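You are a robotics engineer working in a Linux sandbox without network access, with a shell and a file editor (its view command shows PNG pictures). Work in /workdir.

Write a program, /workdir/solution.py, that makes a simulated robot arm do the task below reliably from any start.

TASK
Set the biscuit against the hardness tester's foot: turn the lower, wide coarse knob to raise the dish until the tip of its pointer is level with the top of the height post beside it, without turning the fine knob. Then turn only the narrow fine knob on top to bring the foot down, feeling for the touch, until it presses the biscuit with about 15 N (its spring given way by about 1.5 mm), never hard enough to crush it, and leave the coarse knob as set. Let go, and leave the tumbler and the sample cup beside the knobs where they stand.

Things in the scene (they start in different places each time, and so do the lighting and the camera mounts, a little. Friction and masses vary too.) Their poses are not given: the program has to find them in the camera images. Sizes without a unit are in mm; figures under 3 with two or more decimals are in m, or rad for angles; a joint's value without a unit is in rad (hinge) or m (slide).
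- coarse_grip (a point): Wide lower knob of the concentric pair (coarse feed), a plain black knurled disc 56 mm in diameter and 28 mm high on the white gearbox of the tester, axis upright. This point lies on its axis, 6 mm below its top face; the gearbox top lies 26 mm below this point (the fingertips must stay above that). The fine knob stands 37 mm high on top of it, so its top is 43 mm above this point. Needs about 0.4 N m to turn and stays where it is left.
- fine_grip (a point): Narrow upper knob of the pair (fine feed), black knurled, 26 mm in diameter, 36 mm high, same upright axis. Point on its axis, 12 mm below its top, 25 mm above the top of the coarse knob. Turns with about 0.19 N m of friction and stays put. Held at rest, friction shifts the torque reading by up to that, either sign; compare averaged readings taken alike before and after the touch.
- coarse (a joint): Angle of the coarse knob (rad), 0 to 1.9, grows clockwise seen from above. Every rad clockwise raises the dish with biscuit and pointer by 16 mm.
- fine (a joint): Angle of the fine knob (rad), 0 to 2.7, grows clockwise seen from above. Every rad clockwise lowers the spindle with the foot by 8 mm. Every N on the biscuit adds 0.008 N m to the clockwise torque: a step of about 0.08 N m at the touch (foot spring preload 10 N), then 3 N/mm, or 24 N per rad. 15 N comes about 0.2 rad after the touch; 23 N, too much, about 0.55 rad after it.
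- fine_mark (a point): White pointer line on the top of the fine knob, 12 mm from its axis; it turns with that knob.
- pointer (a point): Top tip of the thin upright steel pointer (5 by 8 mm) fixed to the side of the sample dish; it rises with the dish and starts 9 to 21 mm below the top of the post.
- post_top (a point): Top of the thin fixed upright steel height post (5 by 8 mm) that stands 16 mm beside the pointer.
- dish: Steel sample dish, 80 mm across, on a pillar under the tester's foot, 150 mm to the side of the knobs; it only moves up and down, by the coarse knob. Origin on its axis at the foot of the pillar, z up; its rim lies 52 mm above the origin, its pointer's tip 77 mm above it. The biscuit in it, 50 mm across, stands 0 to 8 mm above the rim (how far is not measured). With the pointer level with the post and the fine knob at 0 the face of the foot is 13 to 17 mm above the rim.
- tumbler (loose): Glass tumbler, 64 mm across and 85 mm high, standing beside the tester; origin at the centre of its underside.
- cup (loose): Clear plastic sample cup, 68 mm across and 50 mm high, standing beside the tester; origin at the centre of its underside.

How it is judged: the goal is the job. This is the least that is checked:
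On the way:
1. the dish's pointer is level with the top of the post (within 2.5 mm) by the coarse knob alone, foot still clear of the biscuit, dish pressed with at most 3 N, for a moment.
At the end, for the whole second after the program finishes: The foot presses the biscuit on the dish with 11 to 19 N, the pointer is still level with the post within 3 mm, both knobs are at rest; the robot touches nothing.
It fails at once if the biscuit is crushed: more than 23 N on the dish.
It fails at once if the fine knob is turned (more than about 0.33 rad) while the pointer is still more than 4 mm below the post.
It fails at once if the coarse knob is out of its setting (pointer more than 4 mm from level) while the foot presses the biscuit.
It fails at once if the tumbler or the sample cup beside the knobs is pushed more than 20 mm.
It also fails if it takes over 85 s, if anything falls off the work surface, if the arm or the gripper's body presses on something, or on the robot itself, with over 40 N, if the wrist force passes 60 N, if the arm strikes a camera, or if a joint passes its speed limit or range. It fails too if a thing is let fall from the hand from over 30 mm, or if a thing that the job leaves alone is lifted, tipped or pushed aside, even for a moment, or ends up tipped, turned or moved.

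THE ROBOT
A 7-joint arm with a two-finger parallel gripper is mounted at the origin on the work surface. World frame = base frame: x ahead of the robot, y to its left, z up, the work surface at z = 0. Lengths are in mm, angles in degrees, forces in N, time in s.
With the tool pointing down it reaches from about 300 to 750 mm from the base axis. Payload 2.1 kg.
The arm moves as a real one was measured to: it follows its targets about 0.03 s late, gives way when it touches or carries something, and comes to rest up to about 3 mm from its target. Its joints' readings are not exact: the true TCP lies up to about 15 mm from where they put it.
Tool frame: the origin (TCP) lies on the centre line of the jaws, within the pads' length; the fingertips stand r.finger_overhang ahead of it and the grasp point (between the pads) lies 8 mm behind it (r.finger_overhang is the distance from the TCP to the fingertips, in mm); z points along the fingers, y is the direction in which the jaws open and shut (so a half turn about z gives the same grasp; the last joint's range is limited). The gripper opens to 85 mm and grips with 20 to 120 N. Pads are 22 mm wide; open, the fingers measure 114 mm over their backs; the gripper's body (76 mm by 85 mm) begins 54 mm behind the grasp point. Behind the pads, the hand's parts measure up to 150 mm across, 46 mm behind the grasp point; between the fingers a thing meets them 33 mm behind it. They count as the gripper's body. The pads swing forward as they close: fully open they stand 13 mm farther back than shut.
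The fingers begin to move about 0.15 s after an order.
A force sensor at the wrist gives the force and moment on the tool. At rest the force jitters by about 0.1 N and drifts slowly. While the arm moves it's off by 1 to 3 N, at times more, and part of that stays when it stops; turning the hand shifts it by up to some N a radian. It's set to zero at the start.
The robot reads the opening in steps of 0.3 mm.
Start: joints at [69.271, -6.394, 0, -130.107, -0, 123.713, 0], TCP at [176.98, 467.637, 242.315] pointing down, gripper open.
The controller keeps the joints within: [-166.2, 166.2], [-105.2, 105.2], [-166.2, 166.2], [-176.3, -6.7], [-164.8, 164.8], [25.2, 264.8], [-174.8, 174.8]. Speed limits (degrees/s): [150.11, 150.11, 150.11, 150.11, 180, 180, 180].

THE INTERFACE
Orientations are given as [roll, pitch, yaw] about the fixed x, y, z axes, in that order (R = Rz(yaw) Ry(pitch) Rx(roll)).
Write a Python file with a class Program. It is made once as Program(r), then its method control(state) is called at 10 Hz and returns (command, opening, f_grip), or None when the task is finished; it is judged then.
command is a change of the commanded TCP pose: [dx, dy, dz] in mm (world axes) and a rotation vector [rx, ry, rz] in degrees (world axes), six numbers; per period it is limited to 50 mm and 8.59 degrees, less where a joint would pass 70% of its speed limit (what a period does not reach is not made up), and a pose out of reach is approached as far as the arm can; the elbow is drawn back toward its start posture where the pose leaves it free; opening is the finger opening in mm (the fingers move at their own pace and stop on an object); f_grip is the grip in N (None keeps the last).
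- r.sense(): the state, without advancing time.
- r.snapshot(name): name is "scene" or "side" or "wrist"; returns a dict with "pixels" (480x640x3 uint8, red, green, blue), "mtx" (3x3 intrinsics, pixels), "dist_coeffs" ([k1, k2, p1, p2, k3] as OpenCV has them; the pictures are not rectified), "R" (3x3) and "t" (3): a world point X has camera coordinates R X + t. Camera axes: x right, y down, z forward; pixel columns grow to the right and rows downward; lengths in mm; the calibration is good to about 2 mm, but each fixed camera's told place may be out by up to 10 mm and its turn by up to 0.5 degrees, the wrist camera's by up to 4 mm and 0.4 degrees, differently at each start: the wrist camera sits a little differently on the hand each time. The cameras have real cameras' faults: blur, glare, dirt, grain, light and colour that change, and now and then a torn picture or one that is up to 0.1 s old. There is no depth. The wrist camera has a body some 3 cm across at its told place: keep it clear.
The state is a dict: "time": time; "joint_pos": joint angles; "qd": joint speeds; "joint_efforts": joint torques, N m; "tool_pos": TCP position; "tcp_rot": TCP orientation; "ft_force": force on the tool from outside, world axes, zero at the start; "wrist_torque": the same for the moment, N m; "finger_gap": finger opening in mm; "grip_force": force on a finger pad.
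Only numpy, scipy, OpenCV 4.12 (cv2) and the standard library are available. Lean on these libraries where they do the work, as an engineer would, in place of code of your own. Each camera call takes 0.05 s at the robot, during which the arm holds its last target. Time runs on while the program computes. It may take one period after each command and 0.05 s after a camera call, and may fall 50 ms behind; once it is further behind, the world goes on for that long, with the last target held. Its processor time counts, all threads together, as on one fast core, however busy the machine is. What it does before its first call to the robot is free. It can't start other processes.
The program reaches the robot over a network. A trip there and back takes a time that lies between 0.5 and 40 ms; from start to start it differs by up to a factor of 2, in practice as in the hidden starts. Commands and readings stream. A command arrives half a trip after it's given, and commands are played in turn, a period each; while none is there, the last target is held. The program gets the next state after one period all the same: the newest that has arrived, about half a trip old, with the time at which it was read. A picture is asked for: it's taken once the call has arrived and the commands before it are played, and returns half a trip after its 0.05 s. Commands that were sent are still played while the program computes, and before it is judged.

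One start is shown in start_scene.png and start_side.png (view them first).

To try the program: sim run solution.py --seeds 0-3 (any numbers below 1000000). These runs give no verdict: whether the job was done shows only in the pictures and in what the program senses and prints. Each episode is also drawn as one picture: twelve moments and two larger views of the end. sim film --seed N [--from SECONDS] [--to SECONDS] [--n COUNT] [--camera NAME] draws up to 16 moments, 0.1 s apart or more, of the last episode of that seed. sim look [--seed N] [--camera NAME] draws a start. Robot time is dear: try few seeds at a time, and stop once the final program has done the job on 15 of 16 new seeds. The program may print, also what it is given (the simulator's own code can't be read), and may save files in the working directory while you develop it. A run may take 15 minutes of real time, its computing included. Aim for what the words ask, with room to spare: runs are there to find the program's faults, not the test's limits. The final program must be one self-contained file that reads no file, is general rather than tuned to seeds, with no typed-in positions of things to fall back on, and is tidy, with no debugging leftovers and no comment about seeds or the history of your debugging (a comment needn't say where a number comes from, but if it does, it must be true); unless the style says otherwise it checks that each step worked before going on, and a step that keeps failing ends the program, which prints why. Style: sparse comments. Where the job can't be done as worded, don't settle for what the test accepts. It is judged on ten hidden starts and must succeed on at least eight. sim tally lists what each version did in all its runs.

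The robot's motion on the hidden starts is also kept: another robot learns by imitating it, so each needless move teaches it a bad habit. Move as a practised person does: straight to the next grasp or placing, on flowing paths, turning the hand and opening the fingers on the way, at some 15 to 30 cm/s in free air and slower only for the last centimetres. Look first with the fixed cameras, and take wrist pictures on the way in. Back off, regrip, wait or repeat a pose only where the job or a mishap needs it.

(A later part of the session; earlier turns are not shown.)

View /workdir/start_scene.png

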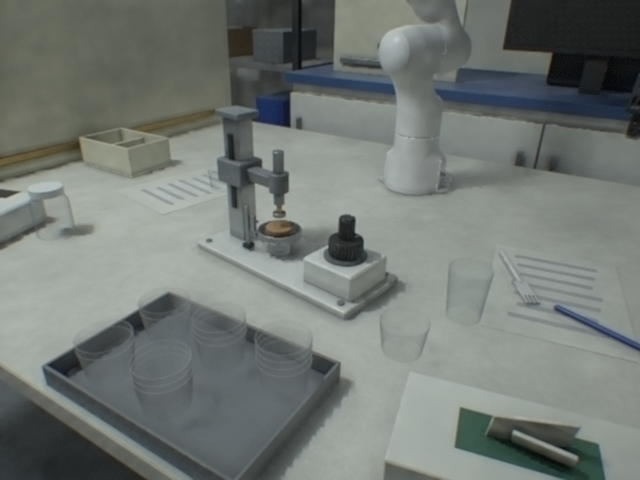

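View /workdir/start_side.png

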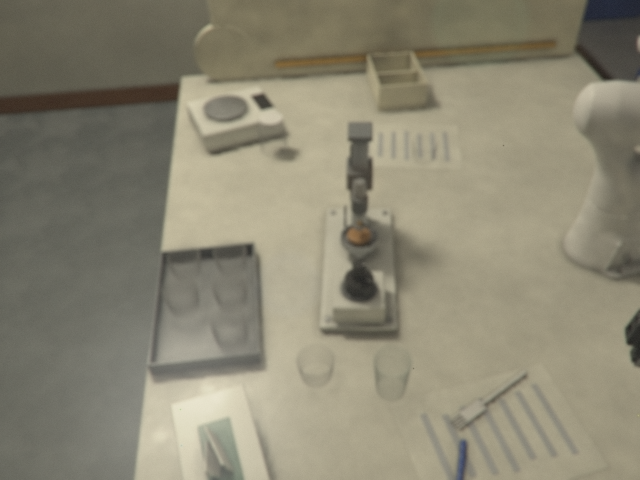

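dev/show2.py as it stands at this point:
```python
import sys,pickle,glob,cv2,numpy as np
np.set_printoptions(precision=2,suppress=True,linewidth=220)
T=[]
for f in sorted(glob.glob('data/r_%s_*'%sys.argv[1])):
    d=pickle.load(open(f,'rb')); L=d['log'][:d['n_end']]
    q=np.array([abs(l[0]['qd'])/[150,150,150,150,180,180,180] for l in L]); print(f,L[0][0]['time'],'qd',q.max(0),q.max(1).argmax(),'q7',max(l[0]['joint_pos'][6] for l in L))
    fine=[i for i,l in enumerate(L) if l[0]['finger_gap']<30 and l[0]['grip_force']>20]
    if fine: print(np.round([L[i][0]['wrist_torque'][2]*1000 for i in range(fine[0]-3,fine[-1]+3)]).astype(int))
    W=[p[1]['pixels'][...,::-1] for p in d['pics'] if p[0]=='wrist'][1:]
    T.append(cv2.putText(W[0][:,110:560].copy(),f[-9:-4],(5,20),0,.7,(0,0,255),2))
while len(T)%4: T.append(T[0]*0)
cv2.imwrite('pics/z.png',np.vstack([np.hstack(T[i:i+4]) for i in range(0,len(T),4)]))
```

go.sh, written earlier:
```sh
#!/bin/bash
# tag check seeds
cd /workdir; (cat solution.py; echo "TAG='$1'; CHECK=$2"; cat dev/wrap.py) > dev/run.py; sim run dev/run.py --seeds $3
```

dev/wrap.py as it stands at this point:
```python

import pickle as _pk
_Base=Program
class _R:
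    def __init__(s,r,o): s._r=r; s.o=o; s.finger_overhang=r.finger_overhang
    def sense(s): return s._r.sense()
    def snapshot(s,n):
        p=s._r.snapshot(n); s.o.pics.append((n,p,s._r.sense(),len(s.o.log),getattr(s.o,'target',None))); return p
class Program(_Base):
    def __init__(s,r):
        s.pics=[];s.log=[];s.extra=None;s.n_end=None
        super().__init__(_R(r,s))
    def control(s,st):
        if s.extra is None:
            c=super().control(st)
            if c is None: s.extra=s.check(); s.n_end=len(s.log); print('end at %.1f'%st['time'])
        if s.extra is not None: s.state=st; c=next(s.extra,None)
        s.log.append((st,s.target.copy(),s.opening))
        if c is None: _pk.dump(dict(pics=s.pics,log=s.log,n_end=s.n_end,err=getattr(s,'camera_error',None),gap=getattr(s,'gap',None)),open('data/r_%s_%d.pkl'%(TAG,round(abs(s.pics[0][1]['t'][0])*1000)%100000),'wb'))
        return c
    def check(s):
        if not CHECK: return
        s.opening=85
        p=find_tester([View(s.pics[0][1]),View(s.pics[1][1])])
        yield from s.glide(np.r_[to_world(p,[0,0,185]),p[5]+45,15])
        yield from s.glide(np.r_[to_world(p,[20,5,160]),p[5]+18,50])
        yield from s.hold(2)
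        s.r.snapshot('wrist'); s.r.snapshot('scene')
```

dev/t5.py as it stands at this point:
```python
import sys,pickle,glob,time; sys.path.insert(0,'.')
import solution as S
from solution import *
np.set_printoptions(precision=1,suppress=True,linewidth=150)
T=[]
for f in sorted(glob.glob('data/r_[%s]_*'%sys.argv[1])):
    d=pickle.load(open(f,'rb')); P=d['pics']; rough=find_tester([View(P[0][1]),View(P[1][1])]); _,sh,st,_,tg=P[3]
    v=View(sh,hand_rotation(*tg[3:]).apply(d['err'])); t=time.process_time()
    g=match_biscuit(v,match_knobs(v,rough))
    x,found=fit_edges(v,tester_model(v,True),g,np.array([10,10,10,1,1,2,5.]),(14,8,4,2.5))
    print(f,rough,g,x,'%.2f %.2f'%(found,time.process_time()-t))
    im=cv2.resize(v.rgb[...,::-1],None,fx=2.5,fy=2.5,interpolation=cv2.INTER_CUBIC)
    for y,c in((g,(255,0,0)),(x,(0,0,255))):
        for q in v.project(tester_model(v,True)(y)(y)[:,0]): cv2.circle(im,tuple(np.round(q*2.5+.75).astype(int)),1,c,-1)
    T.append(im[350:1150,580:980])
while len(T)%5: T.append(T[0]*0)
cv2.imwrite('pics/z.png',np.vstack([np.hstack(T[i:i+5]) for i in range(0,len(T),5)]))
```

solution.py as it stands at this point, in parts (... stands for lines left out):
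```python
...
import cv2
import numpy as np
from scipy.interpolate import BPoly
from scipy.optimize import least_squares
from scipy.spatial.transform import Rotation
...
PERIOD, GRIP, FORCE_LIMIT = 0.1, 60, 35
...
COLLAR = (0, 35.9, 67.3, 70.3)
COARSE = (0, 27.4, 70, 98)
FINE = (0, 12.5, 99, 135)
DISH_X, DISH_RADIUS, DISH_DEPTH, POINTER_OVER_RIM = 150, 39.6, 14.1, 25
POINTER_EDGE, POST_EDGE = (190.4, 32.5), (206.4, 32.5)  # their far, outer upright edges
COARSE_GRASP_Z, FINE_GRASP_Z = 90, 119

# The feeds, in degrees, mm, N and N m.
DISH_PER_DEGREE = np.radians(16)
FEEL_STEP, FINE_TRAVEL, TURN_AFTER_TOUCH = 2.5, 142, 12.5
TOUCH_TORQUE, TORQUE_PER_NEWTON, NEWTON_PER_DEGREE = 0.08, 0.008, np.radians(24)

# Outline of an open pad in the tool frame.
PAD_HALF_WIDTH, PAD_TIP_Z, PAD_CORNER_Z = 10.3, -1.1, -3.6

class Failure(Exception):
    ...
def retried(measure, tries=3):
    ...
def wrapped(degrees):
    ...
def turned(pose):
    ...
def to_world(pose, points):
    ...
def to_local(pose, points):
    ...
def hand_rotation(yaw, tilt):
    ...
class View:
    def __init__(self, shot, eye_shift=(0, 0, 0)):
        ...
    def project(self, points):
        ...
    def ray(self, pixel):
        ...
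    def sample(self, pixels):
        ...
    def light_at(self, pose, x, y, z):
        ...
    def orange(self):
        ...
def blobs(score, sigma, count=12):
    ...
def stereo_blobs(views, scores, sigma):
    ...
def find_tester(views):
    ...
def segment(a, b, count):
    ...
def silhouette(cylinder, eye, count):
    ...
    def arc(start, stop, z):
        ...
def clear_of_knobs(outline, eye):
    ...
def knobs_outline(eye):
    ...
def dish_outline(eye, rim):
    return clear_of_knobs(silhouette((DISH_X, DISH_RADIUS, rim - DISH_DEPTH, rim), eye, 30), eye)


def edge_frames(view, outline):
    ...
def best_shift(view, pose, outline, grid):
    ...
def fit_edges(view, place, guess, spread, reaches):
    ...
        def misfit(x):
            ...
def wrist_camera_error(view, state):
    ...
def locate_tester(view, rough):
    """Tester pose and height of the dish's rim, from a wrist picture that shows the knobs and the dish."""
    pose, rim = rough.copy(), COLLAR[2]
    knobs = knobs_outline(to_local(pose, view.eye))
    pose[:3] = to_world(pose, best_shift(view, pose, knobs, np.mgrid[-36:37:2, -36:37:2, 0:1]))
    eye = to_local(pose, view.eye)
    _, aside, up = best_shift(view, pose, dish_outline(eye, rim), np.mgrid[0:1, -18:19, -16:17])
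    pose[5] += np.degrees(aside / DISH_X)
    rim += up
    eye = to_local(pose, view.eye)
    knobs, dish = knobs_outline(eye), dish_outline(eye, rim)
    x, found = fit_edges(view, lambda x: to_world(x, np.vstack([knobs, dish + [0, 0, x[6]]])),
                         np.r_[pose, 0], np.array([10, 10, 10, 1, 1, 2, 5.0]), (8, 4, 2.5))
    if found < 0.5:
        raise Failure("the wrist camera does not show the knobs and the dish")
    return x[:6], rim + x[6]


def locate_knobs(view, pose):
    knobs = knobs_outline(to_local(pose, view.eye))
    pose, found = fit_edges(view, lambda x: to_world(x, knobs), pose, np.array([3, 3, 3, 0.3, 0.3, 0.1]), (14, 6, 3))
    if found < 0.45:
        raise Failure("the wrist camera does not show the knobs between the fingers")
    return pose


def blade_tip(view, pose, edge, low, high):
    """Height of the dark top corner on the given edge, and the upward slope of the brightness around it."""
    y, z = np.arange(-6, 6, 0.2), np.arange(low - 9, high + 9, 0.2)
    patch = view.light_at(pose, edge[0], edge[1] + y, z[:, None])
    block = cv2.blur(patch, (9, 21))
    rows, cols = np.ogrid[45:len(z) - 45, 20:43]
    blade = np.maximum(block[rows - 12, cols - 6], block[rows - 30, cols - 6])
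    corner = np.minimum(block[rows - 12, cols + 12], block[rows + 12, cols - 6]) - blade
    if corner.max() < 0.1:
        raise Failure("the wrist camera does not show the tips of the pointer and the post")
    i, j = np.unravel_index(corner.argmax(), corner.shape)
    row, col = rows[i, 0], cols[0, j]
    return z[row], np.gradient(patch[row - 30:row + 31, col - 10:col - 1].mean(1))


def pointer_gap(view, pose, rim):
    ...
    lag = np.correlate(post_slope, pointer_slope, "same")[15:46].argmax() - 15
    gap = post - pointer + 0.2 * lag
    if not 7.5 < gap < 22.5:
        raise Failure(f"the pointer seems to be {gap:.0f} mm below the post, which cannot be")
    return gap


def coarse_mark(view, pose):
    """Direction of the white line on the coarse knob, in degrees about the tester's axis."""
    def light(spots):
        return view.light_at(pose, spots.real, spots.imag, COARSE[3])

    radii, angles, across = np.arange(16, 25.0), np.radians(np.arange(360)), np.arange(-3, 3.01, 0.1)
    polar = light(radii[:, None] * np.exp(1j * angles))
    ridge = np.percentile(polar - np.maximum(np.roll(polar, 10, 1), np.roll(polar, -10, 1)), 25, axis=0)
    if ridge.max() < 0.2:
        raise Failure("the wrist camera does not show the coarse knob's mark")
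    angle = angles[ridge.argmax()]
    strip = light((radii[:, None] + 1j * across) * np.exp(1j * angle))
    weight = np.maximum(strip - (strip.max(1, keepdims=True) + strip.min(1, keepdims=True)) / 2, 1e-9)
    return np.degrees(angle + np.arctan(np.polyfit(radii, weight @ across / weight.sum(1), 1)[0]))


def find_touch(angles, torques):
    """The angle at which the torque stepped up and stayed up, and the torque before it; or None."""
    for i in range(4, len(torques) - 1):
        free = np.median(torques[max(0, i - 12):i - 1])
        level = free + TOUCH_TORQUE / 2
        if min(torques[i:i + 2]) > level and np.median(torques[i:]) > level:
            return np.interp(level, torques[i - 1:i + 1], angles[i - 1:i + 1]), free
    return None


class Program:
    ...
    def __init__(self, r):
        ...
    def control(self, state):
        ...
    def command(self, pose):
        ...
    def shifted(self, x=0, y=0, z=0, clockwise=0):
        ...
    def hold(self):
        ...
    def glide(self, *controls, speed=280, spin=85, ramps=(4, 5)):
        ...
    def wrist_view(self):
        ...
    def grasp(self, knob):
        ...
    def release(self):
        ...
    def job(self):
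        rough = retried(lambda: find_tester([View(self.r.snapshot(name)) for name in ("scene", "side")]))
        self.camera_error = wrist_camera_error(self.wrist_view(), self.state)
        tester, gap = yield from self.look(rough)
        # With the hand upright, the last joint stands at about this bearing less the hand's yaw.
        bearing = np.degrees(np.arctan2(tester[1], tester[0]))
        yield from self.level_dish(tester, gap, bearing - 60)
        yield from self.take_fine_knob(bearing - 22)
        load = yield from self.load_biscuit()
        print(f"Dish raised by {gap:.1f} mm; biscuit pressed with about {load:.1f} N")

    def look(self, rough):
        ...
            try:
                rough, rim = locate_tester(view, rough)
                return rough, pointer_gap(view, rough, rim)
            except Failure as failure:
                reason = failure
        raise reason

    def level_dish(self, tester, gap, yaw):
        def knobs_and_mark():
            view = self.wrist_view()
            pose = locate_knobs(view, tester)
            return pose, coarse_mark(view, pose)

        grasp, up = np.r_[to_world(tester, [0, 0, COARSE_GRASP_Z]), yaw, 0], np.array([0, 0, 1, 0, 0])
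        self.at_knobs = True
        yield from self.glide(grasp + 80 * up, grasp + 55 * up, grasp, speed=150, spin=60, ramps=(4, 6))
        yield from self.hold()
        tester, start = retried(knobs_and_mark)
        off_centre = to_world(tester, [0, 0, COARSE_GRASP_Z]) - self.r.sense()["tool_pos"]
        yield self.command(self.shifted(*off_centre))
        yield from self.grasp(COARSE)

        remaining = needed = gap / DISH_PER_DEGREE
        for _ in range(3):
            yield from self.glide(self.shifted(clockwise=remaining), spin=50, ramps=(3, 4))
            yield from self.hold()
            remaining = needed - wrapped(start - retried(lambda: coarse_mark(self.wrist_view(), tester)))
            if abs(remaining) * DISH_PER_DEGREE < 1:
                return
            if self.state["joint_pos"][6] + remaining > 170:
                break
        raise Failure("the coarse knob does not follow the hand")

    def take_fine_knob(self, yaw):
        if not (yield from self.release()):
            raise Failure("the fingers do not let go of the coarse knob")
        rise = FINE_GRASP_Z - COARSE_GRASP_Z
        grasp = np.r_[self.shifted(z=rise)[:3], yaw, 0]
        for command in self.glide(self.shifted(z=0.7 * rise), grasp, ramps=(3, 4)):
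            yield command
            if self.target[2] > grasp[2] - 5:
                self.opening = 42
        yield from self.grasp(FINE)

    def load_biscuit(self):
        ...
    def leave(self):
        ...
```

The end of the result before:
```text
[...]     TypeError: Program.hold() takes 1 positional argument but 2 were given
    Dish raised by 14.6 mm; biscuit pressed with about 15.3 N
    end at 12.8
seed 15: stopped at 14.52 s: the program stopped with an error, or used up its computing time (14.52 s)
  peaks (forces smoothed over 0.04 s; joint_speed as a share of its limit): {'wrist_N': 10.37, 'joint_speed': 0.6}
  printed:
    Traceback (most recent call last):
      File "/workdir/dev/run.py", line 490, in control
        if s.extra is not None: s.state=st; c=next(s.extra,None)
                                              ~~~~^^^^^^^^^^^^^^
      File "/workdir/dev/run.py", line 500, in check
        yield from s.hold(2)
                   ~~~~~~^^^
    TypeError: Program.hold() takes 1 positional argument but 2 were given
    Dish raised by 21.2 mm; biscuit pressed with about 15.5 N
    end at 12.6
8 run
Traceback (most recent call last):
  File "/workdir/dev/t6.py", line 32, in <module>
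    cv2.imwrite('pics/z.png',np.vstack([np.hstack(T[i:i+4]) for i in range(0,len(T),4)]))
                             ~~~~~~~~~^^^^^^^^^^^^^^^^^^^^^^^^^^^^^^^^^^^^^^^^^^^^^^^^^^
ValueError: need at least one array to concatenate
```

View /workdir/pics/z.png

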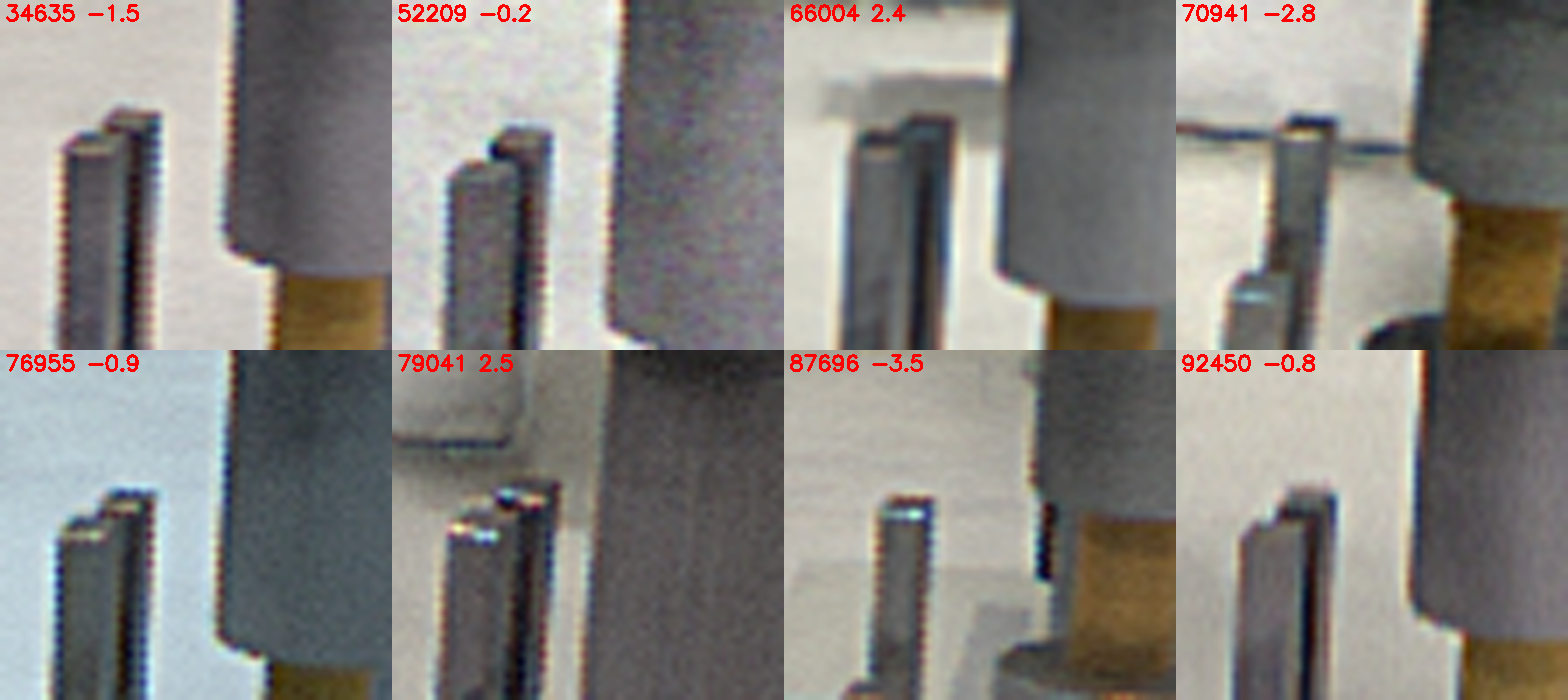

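```bash
cd /workdir; python3 - <<'E'
s=open('dev/wrap.py').read().replace("yield from s.hold(2)","yield from s.hold(); yield from s.hold()")
open('dev/wrap.py','w').write(s)
s=open('dev/t6.py').read()
s=s.replace("            T.append","""            zt=top(206.4,[28.5,29,29.5,30])
            for X,Ys,col in((206.4,(21,26),(0,0,255)),(190.4,(34,39),(0,200,0))):
                for dz in ((0,) if X>200 else (0,-2.5,2.5)):
                    q=(v.project(to_world(y,[[X,Ys[0]+dy,zt+dz],[X,Ys[1]+dy,zt+dz]]))-(c-[12,0])+[28,25])*z
                    cv2.line(im,tuple(q[0].astype(int)),tuple(q[1].astype(int)),col if dz==0 else (255,0,0),1)
            T.append""")
open('dev/t6.py','w').write(s)
E
dev/go.sh d 1 100-107 | grep -v drawn; python3 dev/t6.py d; cp pics/z.png pics/lv.png; python3 dev/show2.py d
```

View /workdir/pics/lv.png

View /workdir/pics/z.png

```text
seed 100: ran (17.07 s, 0.05 s of it while the program computed)
  peaks (forces smoothed over 0.04 s; joint_speed as a share of its limit): {'wrist_N': 14.5, 'joint_speed': 0.62}
  printed:
    Dish raised by 13.2 mm; biscuit pressed with about 15.4 N
    end at 13.5
seed 101: ran (18.52 s, 0.05 s of it while the program computed)
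  peaks (forces smoothed over 0.04 s; joint_speed as a share of its limit): {'wrist_N': 13.41, 'joint_speed': 0.73}
  printed:
    Dish raised by 18.0 mm; biscuit pressed with about 16.8 N
    end at 14.6
seed 102: ran (16.97 s)
  peaks (forces smoothed over 0.04 s; joint_speed as a share of its limit): {'wrist_N': 15.92, 'joint_speed': 0.73}
  printed:
    Dish raised by 16.6 mm; biscuit pressed with about 15.2 N
    end at 13.5
seed 103: ran (17.32 s)
  peaks (forces smoothed over 0.04 s; joint_speed as a share of its limit): {'wrist_N': 13.68, 'joint_speed': 0.74}
  printed:
    Dish raised by 13.2 mm; biscuit pressed with about 16.8 N
    end at 13.2
seed 104: ran (15.97 s, 0.05 s of it while the program computed)
  peaks (forces smoothed over 0.04 s; joint_speed as a share of its limit): {'wrist_N': 14.16, 'joint_speed': 0.64}
  printed:
    Dish raised by 16.8 mm; biscuit pressed with about 16.3 N
    end at 12.7
seed 105: ran (17.02 s)
  peaks (forces smoothed over 0.04 s; joint_speed as a share of its limit): {'wrist_N': 14.77, 'joint_speed': 0.73}
  printed:
    Dish raised by 16.4 mm; biscuit pressed with about 18.1 N
    end at 13.3
seed 106: ran (19.37 s, 0.05 s of it while the program computed)
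  peaks (forces smoothed over 0.04 s; joint_speed as a share of its limit): {'wrist_N': 13.62, 'joint_speed': 0.73}
  printed:
    Dish raised by 17.2 mm; biscuit pressed with about 15.1 N
    end at 15.2
seed 107: ran (16.97 s)
  peaks (forces smoothed over 0.04 s; joint_speed as a share of its limit): {'wrist_N': 10.7, 'joint_speed': 0.74}
  printed:
    Dish raised by 11.0 mm; biscuit pressed with about 16.6 N
    end at 13.2
8 run
21841 [ 1.8 -6.6 -2.3  1.   1.   1.5] az 7.7 rim+25 94.8 ptr 95.8 gap 13.2 t 0.06 d [-1.1 -0.6  0.4] mark -116.5 turned 13.0 mm  ptr+mark 88.4 [1.0, 0.82, 0.75]
45716 [ 4.   5.  -1.8  0.9 -0.7  1.3] az 8.1 rim+25 86.2 ptr 83.4 gap 16.6 t 0.06 d [-0.9 -1.1  0.2] mark -110.3 turned 15.1 mm  ptr+mark 77.7 [1.0, 0.76, 0.69]
data/r_d_45716.pkl the wrist camera does not show the knobs between the fingers [1.0, 0.76, 0.69, 0.43]
51947 [13.1  6.6 -2.   0.8 -0.1  0.9] az 10.3 rim+25 92.0 ptr 94.2 gap 13.2 t 0.05 d [-0.8 -1.9 -0.1] mark -109.6 turned 12.8 mm  ptr+mark 88.7 [1.0, 0.77, 0.72]
74746 [ 2.3  1.5 -1.8  0.7 -0.1  2.2] az 7.7 rim+25 88.3 ptr 90.5 gap 18.0 t 0.05 d [-0.8 -1.  -0. ] mark -101.4 turned 19.6 mm  ptr+mark 87.3 [1.0, 0.75, 0.7]
78243 [14.6 -0.5 -1.8  1.   0.2  2.5] az 9.0 rim+25 88.2 ptr 89.0 gap 16.8 t 0.05 d [-1.2 -0.6  0.1] mark -103.0 turned 16.4 mm  ptr+mark 85.4 [1.0, 0.78, 0.64]
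81797 [ 1.  -1.5 -1.6  0.1 -0.1  0.6] az 8.5 rim+25 87.3 ptr 87.9 gap 17.2 t 0.06 d [-0.5 -1.7  0.1] mark -95.9 turned 17.0 mm  ptr+mark 86.3 [1.0, 0.67, 0.72]
data/r_d_92414.pkl the wrist camera does not show the tips of the pointer and the post [0.86, 0.67]
94364 [14.8  4.8 -2.   0.7 -0.   0.1] az 11.2 rim+25 87.9 ptr 89.7 gap 16.4 t 0.05 d [-0.3 -1.5  0.1] mark -105.6 turned 16.2 mm  ptr+mark 85.3 [0.95, 0.74, 0.66]
data/r_d_21841.pkl 0.0 qd [0.22 0.31 0.09 0.4  0.25 0.3  0.53] 35 q7 129.04221817129385
[ -6 -11  -7   3 -33 182 186 176 174 172 190 181 180 170 199 180 185 177 189 183 183 185 184 179 194 183 186 192 181 185 185 188 194 184 190 281 281 288 296 307 304 294 -11 -13]
data/r_d_45716.pkl 0.0 qd [0.25 0.26 0.08 0.3  0.32 0.28 0.57] 33 q7 127.99684762831576
[  0   0   6  32  18 199 195 188 199 194 194 194 194 210 194 207 202 200 207 199 203 197 198 194 200 226 287 290 301 311 325 316 322   0  -2]
data/r_d_51947.pkl 0.0 qd [0.3  0.23 0.14 0.29 0.5  0.14 0.56] 31 q7 109.44788513999498
[-20 -27 -20 -11 -30 164 162 155 168 164 163 163 159 172 149 162 170 169 179 179 170 175 158 167 173 166 178 175 169 184 166 179 176 180 169 276 276 288 300 302 313 315 312  -2 -14]
data/r_d_74746.pkl 0.0 qd [0.24 0.26 0.09 0.31 0.38 0.19 0.52] 33 q7 121.28238443999855
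[ 32  34  30  60  20 227 226 217 233 213 215 237 230 238 240 250 238 243 239 251 254 267 251 255 258 268 270 265 285 285 278 275 278 281 275 371 378 393 398 399 415 405 418  86  84]
data/r_d_78243.pkl 0.0 qd [0.22 0.29 0.09 0.37 0.26 0.29 0.52] 35 q7 129.22087096157782
[ -2   6   0  16 -17 187 194 199 190 195 195 195 198 193 202 199 205 214 204 203 208 209 290 301 316 320 330 317 319  10  13]
data/r_d_81797.pkl 0.0 qd [0.25 0.26 0.09 0.31 0.38 0.18 0.51] 34 q7 135.9123082802754
[ 11  22  19  59  16 208 215 209 212 209 192 200 210 212 200 206 206 202 202 207 205 204 205 210 199 196 200 190 193 188 198 197 204 195 184 197 188 192 182 190 179 181 174 185 184 198 278 265 288 310 297 299 293 -15
 -18]
data/r_d_92414.pkl 0.0 qd [0.26 0.24 0.07 0.26 0.47 0.16 0.52] 38 q7 113.57652290886156
[-40 -26 -39 -17 -38 155 145 158 166 174 140 156 164 146 160 161 172 158 174 171 159 168 170 174 171 163 172 176 173 269 259 292 296 307 298 306   6  -3]
data/r_d_94364.pkl 0.0 qd [0.22 0.26 0.08 0.31 0.32 0.26 0.54] 32 q7 123.65978064982188
[-13 -15 -14  20 -18 189 165 189 174 202 188 190 185 195 203 199 223 192 195 219 217 217 214 217 216 224 228 225 227 231 230 242 236 332 337 348 361 374 370 365  69  49]
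```

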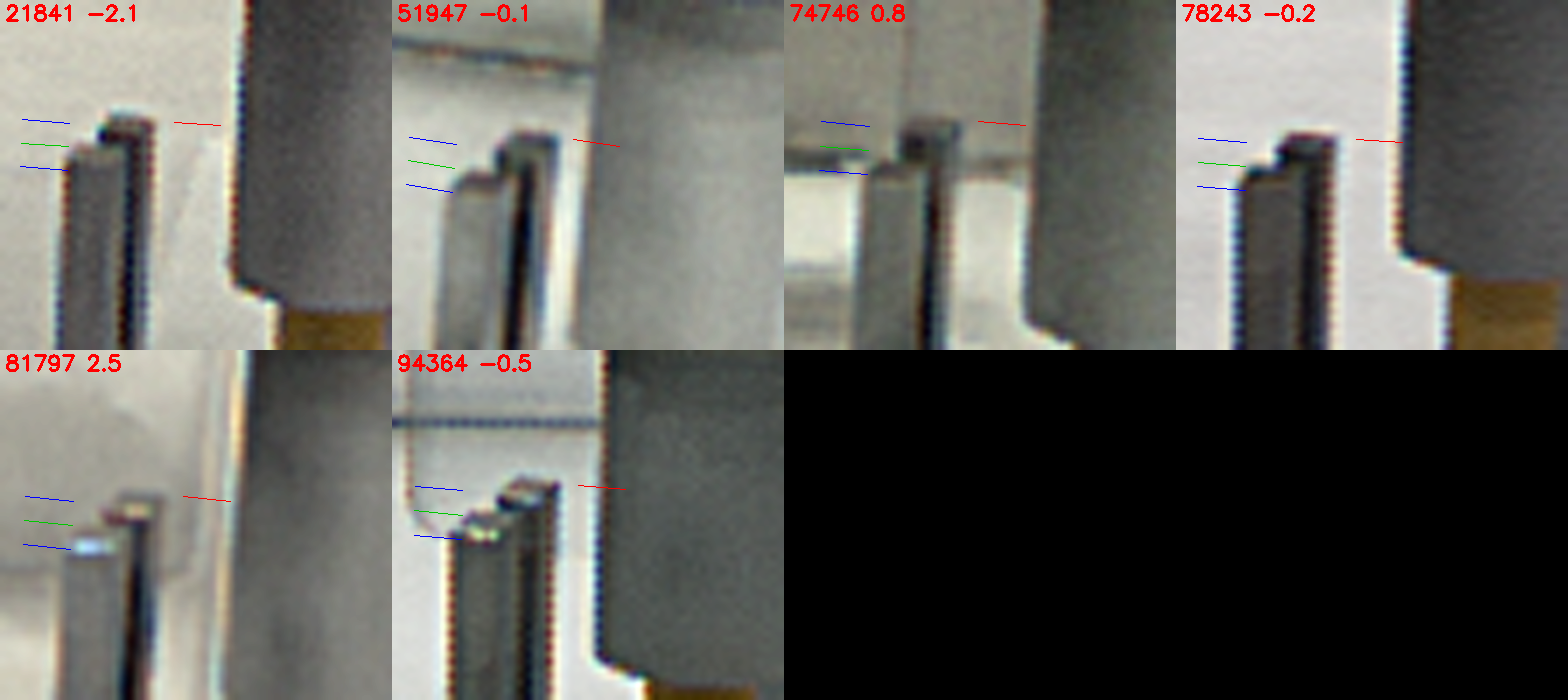

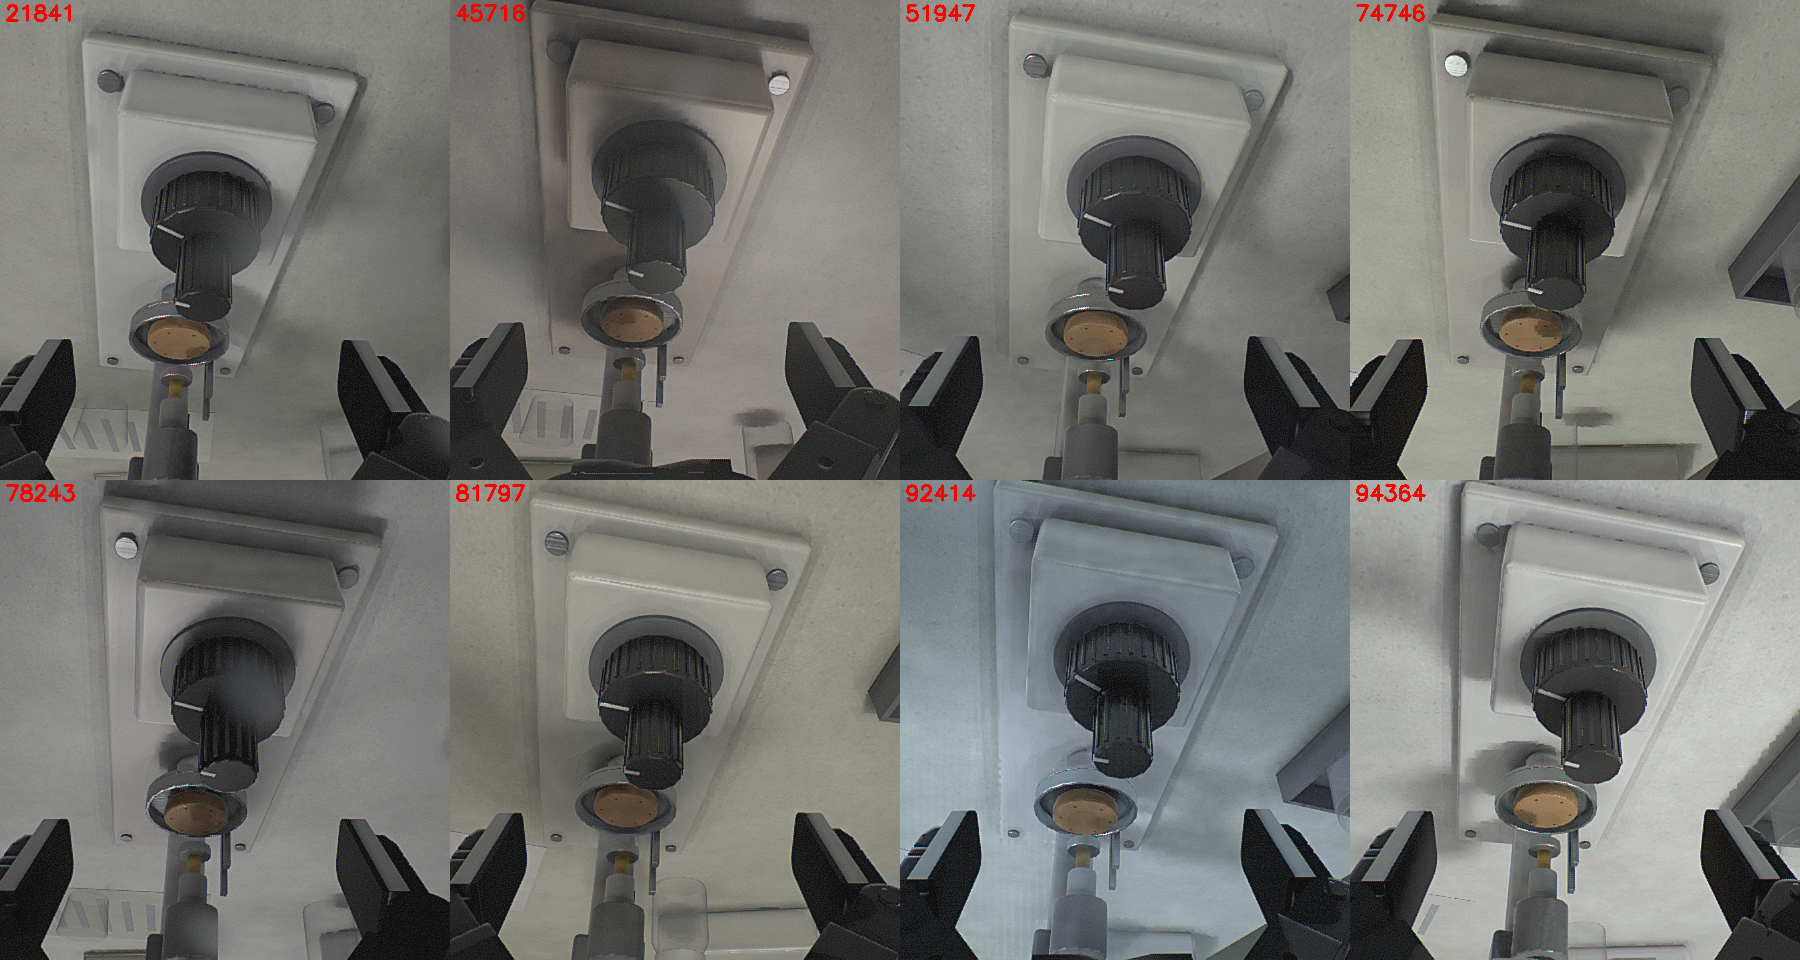

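```bash
cd /workdir; cat > dev/t7.py <<'E'
import sys,pickle,glob,time; sys.path.insert(0,'.')
import solution as S
from solution import *
np.set_printoptions(precision=1,suppress=True,linewidth=150)
T=[]
def draw(v,pts,box,z=2.5):
    im=cv2.normalize(cv2.resize(v.rgb[...,::-1],None,fx=z,fy=z,interpolation=cv2.INTER_CUBIC),None,0,400,cv2.NORM_MINMAX)
    for q in v.project(pts): cv2.circle(im,tuple(np.round(q*z+z/2-.5).astype(int)),1,(0,0,255),-1)
    return im[box[1]:box[1]+800,box[0]:box[0]+480]
for k in sys.argv[1:]:
    d=pickle.load(open(glob.glob('data/r_*_%s.pkl'%k)[0],'rb')); P=d['pics']; rough=find_tester([View(P[0][1]),View(P[1][1])]); err=d['err']
    W=lambda p:View(p[1],hand_rotation(*p[4][3:]).apply(err)); print(k,err,len(P),[round(p[2]['time'],1) for p in P])
    v=W(P[3]); x,rim=locate_tester(v,rough); e=to_local(x,v.eye); print(x,rim,e)
    bl=[[X,32.5,z] for X,zz in((190.4,np.arange(rim+10,rim+25.1,3)),(206.4,np.arange(100,106.1,3))) for z in zz]
    row=[draw(v,to_world(x,np.vstack([knobs_outline(e)[:,0],dish_outline(e,rim)[:,0],bl])),(560,280))]
    j=4+(k=='92414'); y=locate_knobs(W(P[j]),x)
    for p in P[j:j+3]:
        v=W(p)
        try: m=coarse_mark(v,y)
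        except Failure: m=0
        print(' mark',m,p[2]['tcp_rot'][2],m-p[2]['tcp_rot'][2]+y[5]); a=np.radians(m)
        row.append(draw(v,to_world(y,np.vstack([knobs_outline(to_local(y,v.eye))[:,0],[[r*np.cos(a),r*np.sin(a),98] for r in range(14,28)]])),(560,400)))
    T.append(np.hstack(row))
cv2.imwrite('pics/z.png',np.vstack(T))
E
python3 dev/t7.py 45716 74746 92414
```

View /workdir/pics/z.png

```text
45716 [ 2.  -0.2 -4.3] 9 [0.1, 0.1, 0.2, 2.7, 4.5, 6.8, 7.5, 15.6, 15.7]
[504.3  47.1  -2.    0.9  -0.6 -97.7] 61.46895927706378 [-156.5  -20.4  262.3]
 mark 249.43385188801713 -54.73967229870062 206.42946031849357
 mark 195.53849005028428 -113.83123990172865 211.6256660837887
 mark 189.89087962446322 -119.40363269449095 211.55044845072996
74746 [-0.8  0.7  0.8] 9 [0.1, 0.1, 0.2, 2.9, 4.6, 7.1, 7.7, 17.2, 17.2]
[582.3   6.4  -1.8   0.7  -0.1 -85. ] 63.28726360425285 [-162.7  -19.2  254.7]
 mark 258.59219213032065 -59.43738345545056 232.98477828859092
 mark 188.46142063160232 -123.57745996893932 226.99408330336132
 mark 193.43850590262758 -118.50075394946664 226.8944625549139
92414 [ 0.6  1.5 -1.9] 9 [0.1, 0.1, 0.2, 2.8, 3.6, 5.2, 7.2, 15.6, 15.7]
[552.4  28.9  -2.4   0.9   0.2 -79.6] 85.79750372634828 [-156.2  -28.5  258.3]
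 mark 241.1141990285391 -57.04402487324233 218.52709995811705
 mark 202.27278215541398 -96.06967394273222 218.71133215448185
 mark 202.63719921799714 -58.27731613473359 181.28339140906638
```

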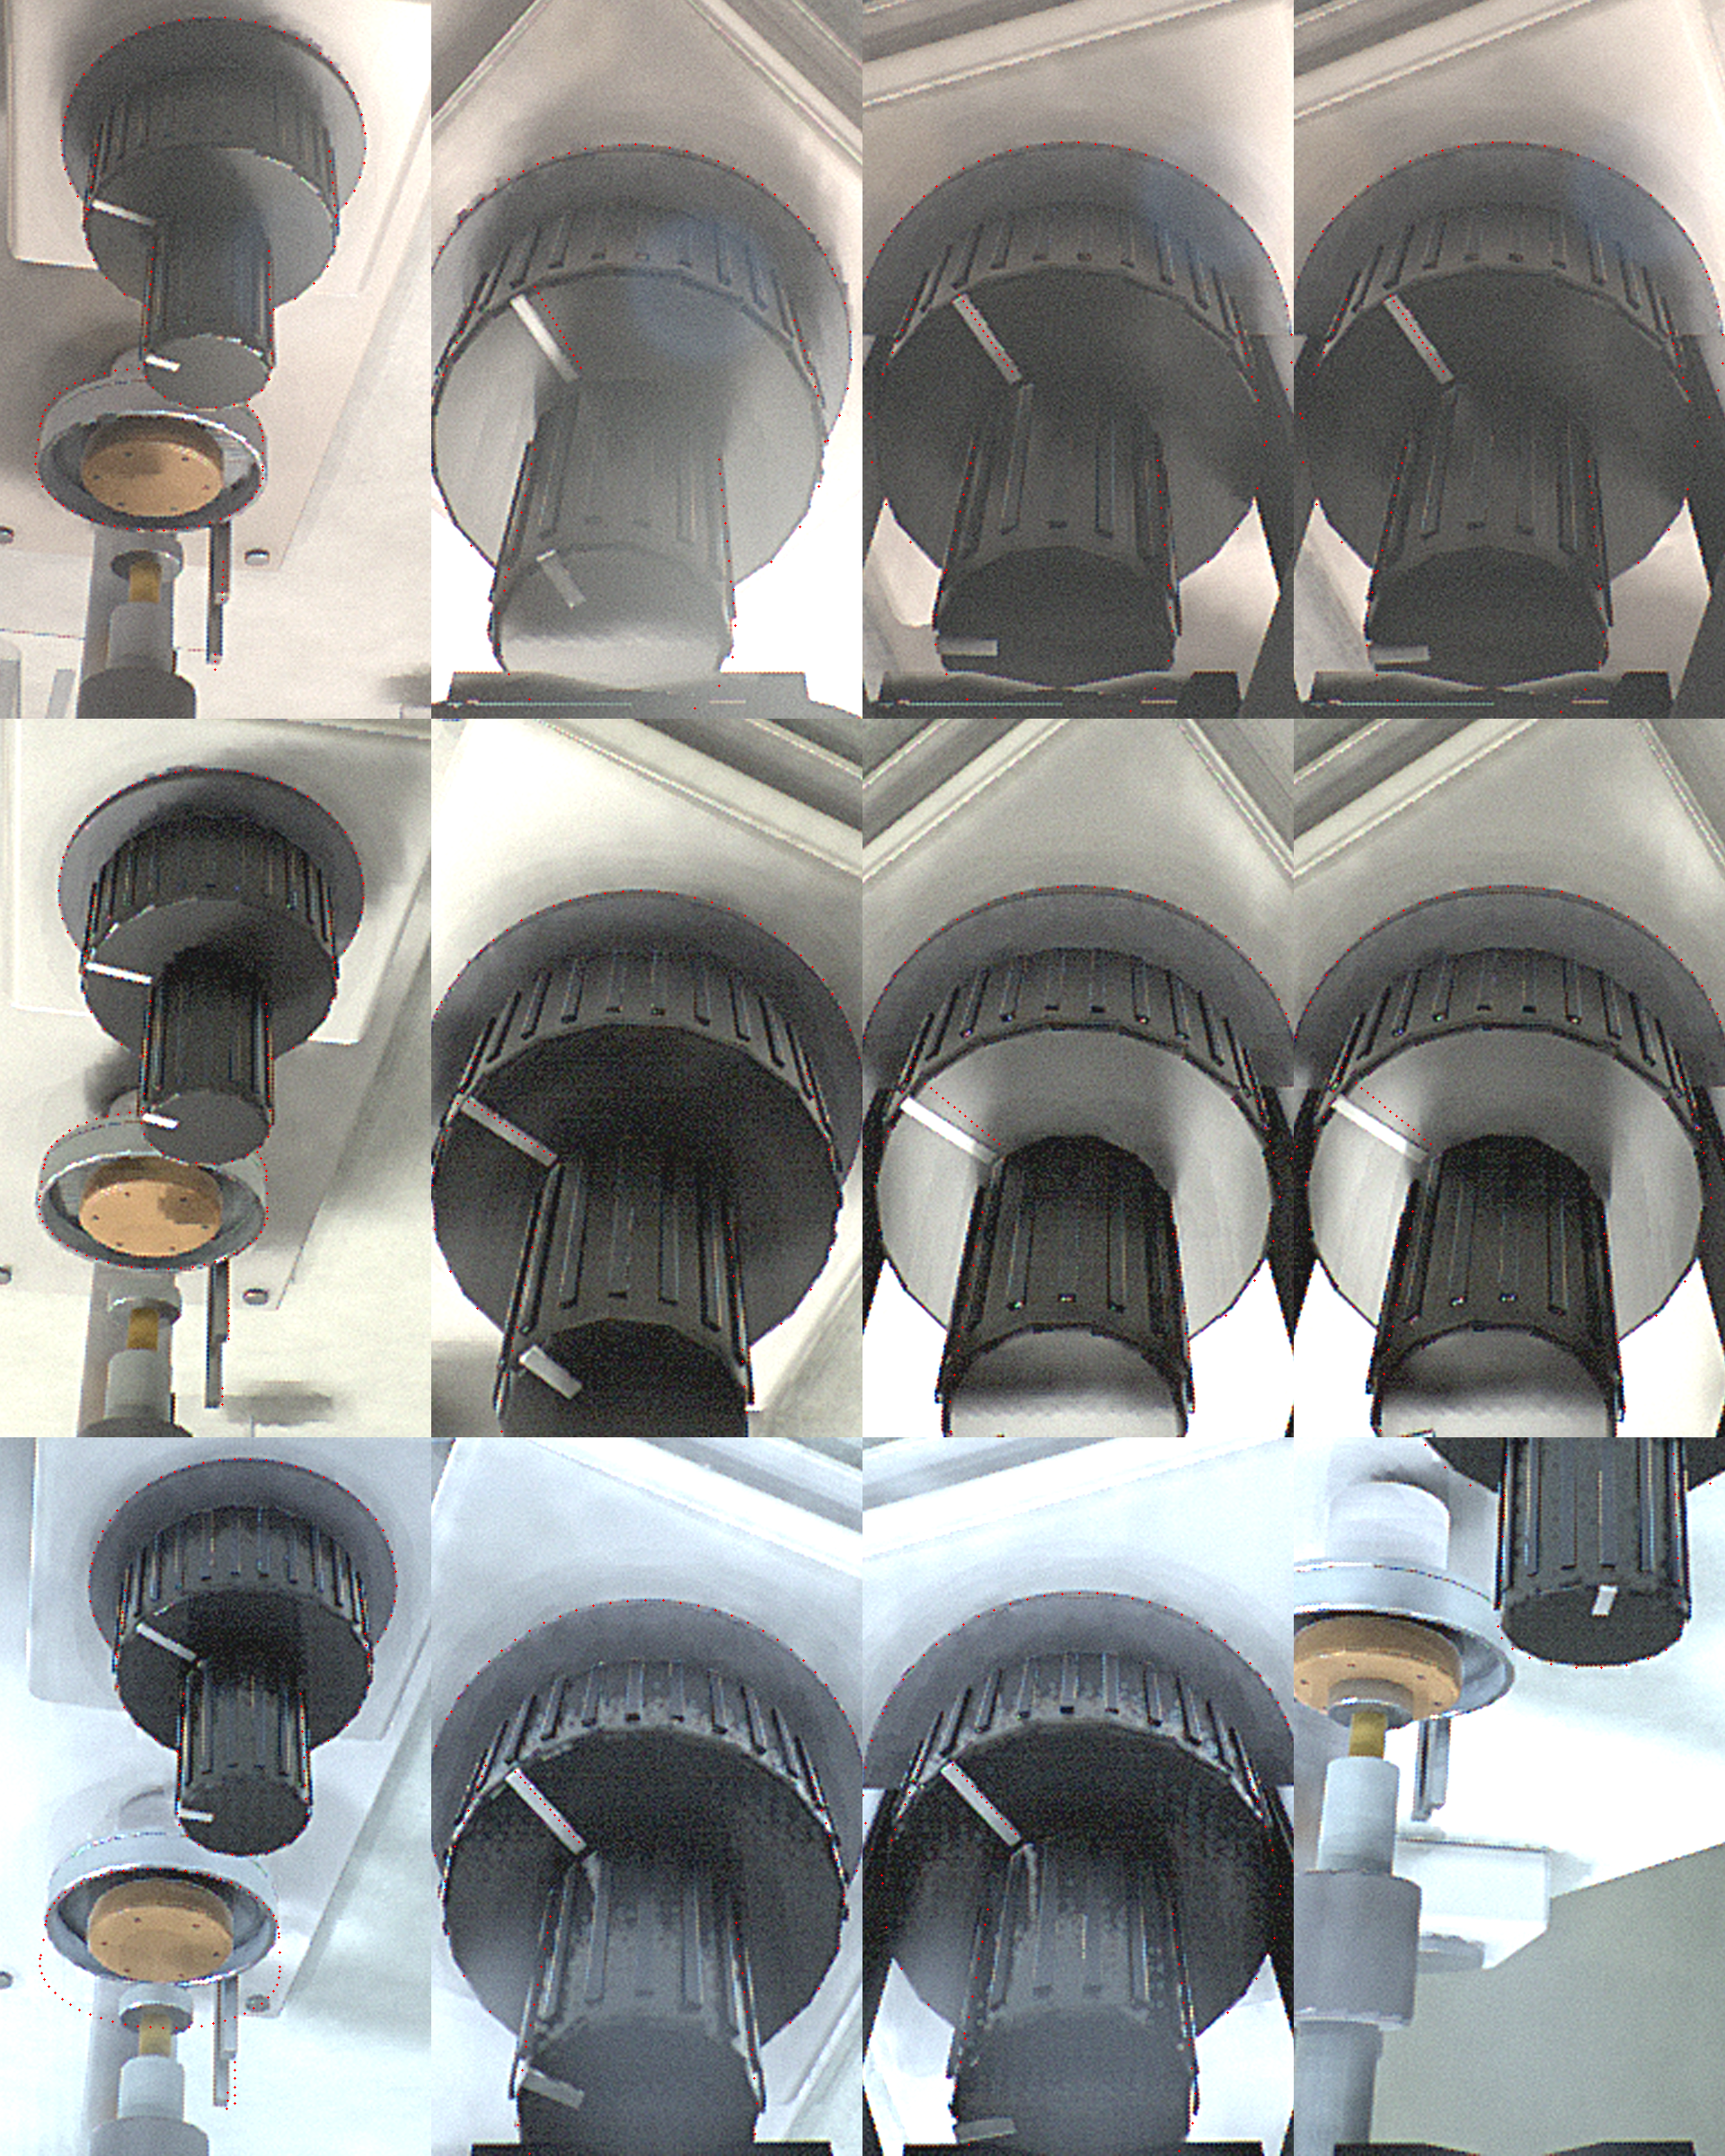

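```bash
cd /workdir; cp solution.py dev/v1.py; python3 - <<'E'
s=open('solution.py').read()
a=s.index("def coarse_mark"); b=s.index("def find_touch"); s=s[:a]+s[b:]
s=s.replace("rim), eye, 30), eye)","rim), eye, 30)[30:], eye)").replace("-18:19, -16:17","-18:19, -14:13")
a=s.index("    def level_dish"); b=s.index("    def take_fine_knob")
s=s[:a]+'''    def take_coarse_knob(self, tester, yaw):
        grasp, up = np.r_[to_world(tester, [0, 0, COARSE_GRASP_Z]), yaw, 0], np.array([0, 0, 1, 0, 0])
        self.at_knobs = True
        yield from self.glide(grasp + 80 * up, grasp + 55 * up, grasp, speed=150, spin=60, ramps=(4, 6))
        yield from self.hold()
        tester = recentred(self.wrist_view(), tester)
        off_centre = to_world(tester, [0, 0, COARSE_GRASP_Z]) - self.r.sense()["tool_pos"]
        self.opening = 2 * COARSE[1] - 10
        yield from self.glide(self.shifted(*off_centre), ramps=(1, 1))
        yield from self.grasp(COARSE)

    def raise_dish(self, gap, idle_torque):
        first_yaw, torques = self.state["tcp_rot"][2], []
        for command in self.glide(self.shifted(clockwise=gap / DISH_PER_DEGREE), spin=50, ramps=(3, 4)):
            yield command
            torques.append(self.state["wrist_torque"][2] - idle_torque)
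        yield from self.hold()
        # The grip holds several times the knob's friction, so a slipping or jammed knob reads differently.
        if not 0.5 < np.median(torques) / COARSE_TORQUE < 1.8:
            raise Failure(f"the coarse knob took {np.median(torques):.2f} N m, so it did not turn as it should")
        raised = wrapped(first_yaw - self.state["tcp_rot"][2]) * DISH_PER_DEGREE
        if abs(raised - gap) > 1:
            raise Failure(f"the dish rose by {raised:.1f} mm instead of {gap:.1f} mm")

'''+s[b:]
s=s.replace("        yield from self.level_dish(tester, gap, bearing - 60)\n","        yield from self.take_coarse_knob(tester, bearing - 60)\n        yield from self.raise_dish(gap, idle_torque)\n")
s=s.replace("        # With the hand upright","        idle_torque = self.state[\"wrist_torque\"][2]\n        # With the hand upright")
s=s.replace("DISH_PER_DEGREE = np.radians(16)","DISH_PER_DEGREE, COARSE_TORQUE = np.radians(16), 0.4").replace("142, 12.5","142, 12")
a=s.index("def locate_knobs"); b=s.index("def blade_tip")
s=s[:a]+'''def recentred(view, pose):
    """The tester pose refined from close by, or unchanged if this picture is too poor for that."""
    knobs = knobs_outline(to_local(pose, view.eye))
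    fitted, found = fit_edges(view, lambda x: to_world(x, knobs), pose, np.array([3, 3, 3, 0.3, 0.3, 0.1]), (14, 6, 3))
    return fitted if found > 0.45 and np.linalg.norm((fitted - pose)[:3]) < 8 else pose


'''+s[b:]
s=s.replace("torques[max(0, i - 12):i - 1]","torques[max(0, i - 9):i - 1]")
open('solution.py','w').write(s)
E
cat > dev/t8.py <<'E'
import sys,pickle,glob,time; sys.path.insert(0,'.')
import solution as S
from solution import *
np.set_printoptions(precision=1,suppress=True,linewidth=170)
rng=np.random.default_rng(0)
for f in sorted(glob.glob('data/r_[%s]_*'%sys.argv[1])):
    d=pickle.load(open(f,'rb')); P=d['pics']; rough=find_tester([View(P[0][1]),View(P[1][1])]); err=d['err']; L=d['log']
    tq=[l[0]['wrist_torque'][2]-P[3][2]['wrist_torque'][2] for l in L if l[0]['finger_gap']>50 and l[0]['grip_force']>30]
    sh=hand_rotation(*P[3][4][3:]).apply(err); v=View(P[3][1],sh)
    x,rim=locate_tester(v,rough); p,sa=blade_tip(v,x,POINTER_EDGE,rim+20,rim+30); q,sb=blade_tip(v,x,POST_EDGE,p+5,p+25); gap=pointer_gap(v,x,rim)
    cc=np.correlate(sb,sa,'same')[15:46].max()/np.linalg.norm(sa)/np.linalg.norm(sb); G=[]
    for k in range(14):
        im=P[3][1]['pixels'].astype(np.float32); im=cv2.GaussianBlur(im,(0,0),rng.uniform(.3,1.2)); a=rng.uniform(0,.4); im=im*(1-a)+a*im.mean()*1.3
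        im=np.clip(im*rng.uniform(.6,1.5)+rng.normal(0,rng.uniform(0,5),im.shape[:2])[...,None],0,255).astype(np.uint8)
        w=View(dict(P[3][1],pixels=im),sh+rng.normal(0,1,3)); r=np.r_[x[:2]+rng.uniform(-22,22,2),rng.uniform(-8,5),0,0,x[5]+rng.uniform(-4,4)]
        try: G.append(pointer_gap(w,*locate_tester(w,r))-gap)
        except Failure: G.append(np.nan)
    print(f[-9:-4],'tq %.2f'%(np.median(tq) if tq else 0),'pitch %.1f dptr %.1f post %.1f gap %.1f lag %.1f cc %.2f'%(x[3],p-rim-25,q,gap,gap-q+p,cc),np.array(G))
E
python3 dev/t8.py abd
```

```text
39509 tq 0.45 pitch 1.5 dptr 1.2 post 107.1 gap 17.4 lag 0.4 cc 0.95 [ 0.  -0.  -0.   0.   0.   0.   0.  -0.   0.   0.  -0.4  0.   0.   0. ]
64245 tq 0.44 pitch 1.2 dptr -0.4 post 105.6 gap 13.8 lag -0.2 cc 0.97 [ 0.  0. -0.  0. -0.  0.  0.  0. -0.  0.  0. -0.  0. -0.]
34635 tq 0.43 pitch 0.8 dptr 1.6 post 106.5 gap 19.0 lag 0.2 cc 0.91 [ 0.   0.  -0.  -0.  -0.6  0.   0.   0.   0.   0.   0.2  0.   0.  -0. ]
52209 tq 0.45 pitch 1.0 dptr 1.6 post 106.7 gap 17.2 lag 0.2 cc 0.94 [-0.2 -0.2  nan -0.2 -0.2 -0.2 -0.4 -0.2 -0.4 -0.  -0.2 -0.2 -0.2 -0.2]
66004 tq 0.45 pitch 0.3 dptr 2.4 post 105.1 gap 15.8 lag -0.4 cc 0.90 [-0.   0.2  0.   0.2 -0.2  0.   0.   0.   0.  -0.   0.  -0.   0.   0. ]
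70941 tq 0.00 pitch 0.6 dptr 0.8 post 106.6 gap 13.2 lag 0.2 cc 0.89 [ 0.   0.   0.6  0.   0.   0.   0.   0.   0.2 -0.2  0.   0.   0.   0. ]
76955 tq 0.45 pitch 1.1 dptr 0.8 post 103.9 gap 10.8 lag -0.2 cc 0.94 [ 0.  -0.2 -0.2  0.   0.  -0.2  0.  -0.2  0.   0.   0.  -0.   0.   0. ]
79041 tq 0.46 pitch 0.7 dptr 0.8 post 106.3 gap 17.8 lag -0.6 cc 0.95 [0.2 0.  0.  0.  0.  0.  0.  0.  0.  0.8 0.  0.  0.  0. ]
87696 tq 0.00 pitch 0.6 dptr 1.2 post 104.1 gap 17.6 lag 0.8 cc 0.85 [ nan -0.2 -0.2 -0.2 -0.2 -0.2 -0.4 -0.  -0.2 -0.2 -0.2 -0.  -0.4 -0. ]
92450 tq 0.39 pitch 0.6 dptr 0.2 post 103.6 gap 18.4 lag 0.0 cc 0.88 [-0.4  0.2  0.2  0.2  0.2  0.2  0.2  0.2  0.2  0.2 -0.  -0.6  0.2  0.2]
21841 tq 0.45 pitch 1.2 dptr 1.4 post 105.9 gap 13.0 lag 0.4 cc 0.86 [-0.4  0.2 -0.   nan  0.2  0.2  0.2 -0.6 -0.   0.2  0.2  0.  -0.6 -0. ]
45716 tq 0.44 pitch 0.9 dptr -2.8 post 100.9 gap 16.6 lag -0.4 cc 0.88 [-0.4  0.2 -0.4  0.2  0.  -0.   0.   0.   0.  -0.4  0.   0.  -0.2 -0. ]
51947 tq 0.48 pitch 0.8 dptr 2.6 post 107.3 gap 13.0 lag -0.2 cc 0.92 [ 0.2  0.2  0.2  0.2 -0.4  0.2  0.2  0.   0.  -0.  -0.2  0.2  0.2  0. ]
74746 tq 0.45 pitch 0.7 dptr 2.2 post 105.8 gap 18.2 lag 2.4 cc 0.94 [-0.2 -0.2 -0.4  0.   0.  -0.4 -0.6  0.  -0.4  0.  -0.2 -0.4  0.  -0.4]
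78243 tq 0.45 pitch 1.1 dptr 1.4 post 103.8 gap 16.6 lag 0.2 cc 0.95 [ 0.  -0.  -0.   0.  -0.6 -0.  -0.2  0.2 -0.  -0.4 -0.  -0.  -0.4 -0. ]
81797 tq 0.43 pitch 0.3 dptr 0.4 post 105.8 gap 17.2 lag -0.4 cc 0.65 [ 0.4  0.4 -0.  -0.   0.2 -0.   0.6 -0.2  0.4  0.6 -0.   0.  -0.2 -0. ]
92414 tq 0.45 pitch 0.6 dptr 2.4 post 105.7 gap 10.8 lag 1.4 cc 0.94 [ 0.   0.   0.  -0.2  0.   0.   0.   0.   0.   0.   0.   0.   0.2  0. ]
94364 tq 0.47 pitch 0.5 dptr 1.4 post 107.3 gap 16.4 lag 0.2 cc 0.96 [-0.2  0.2  0.2 -0.   0.2  0.   0.  -0.   0.   0.   nan  0.   0.   0. ]
```

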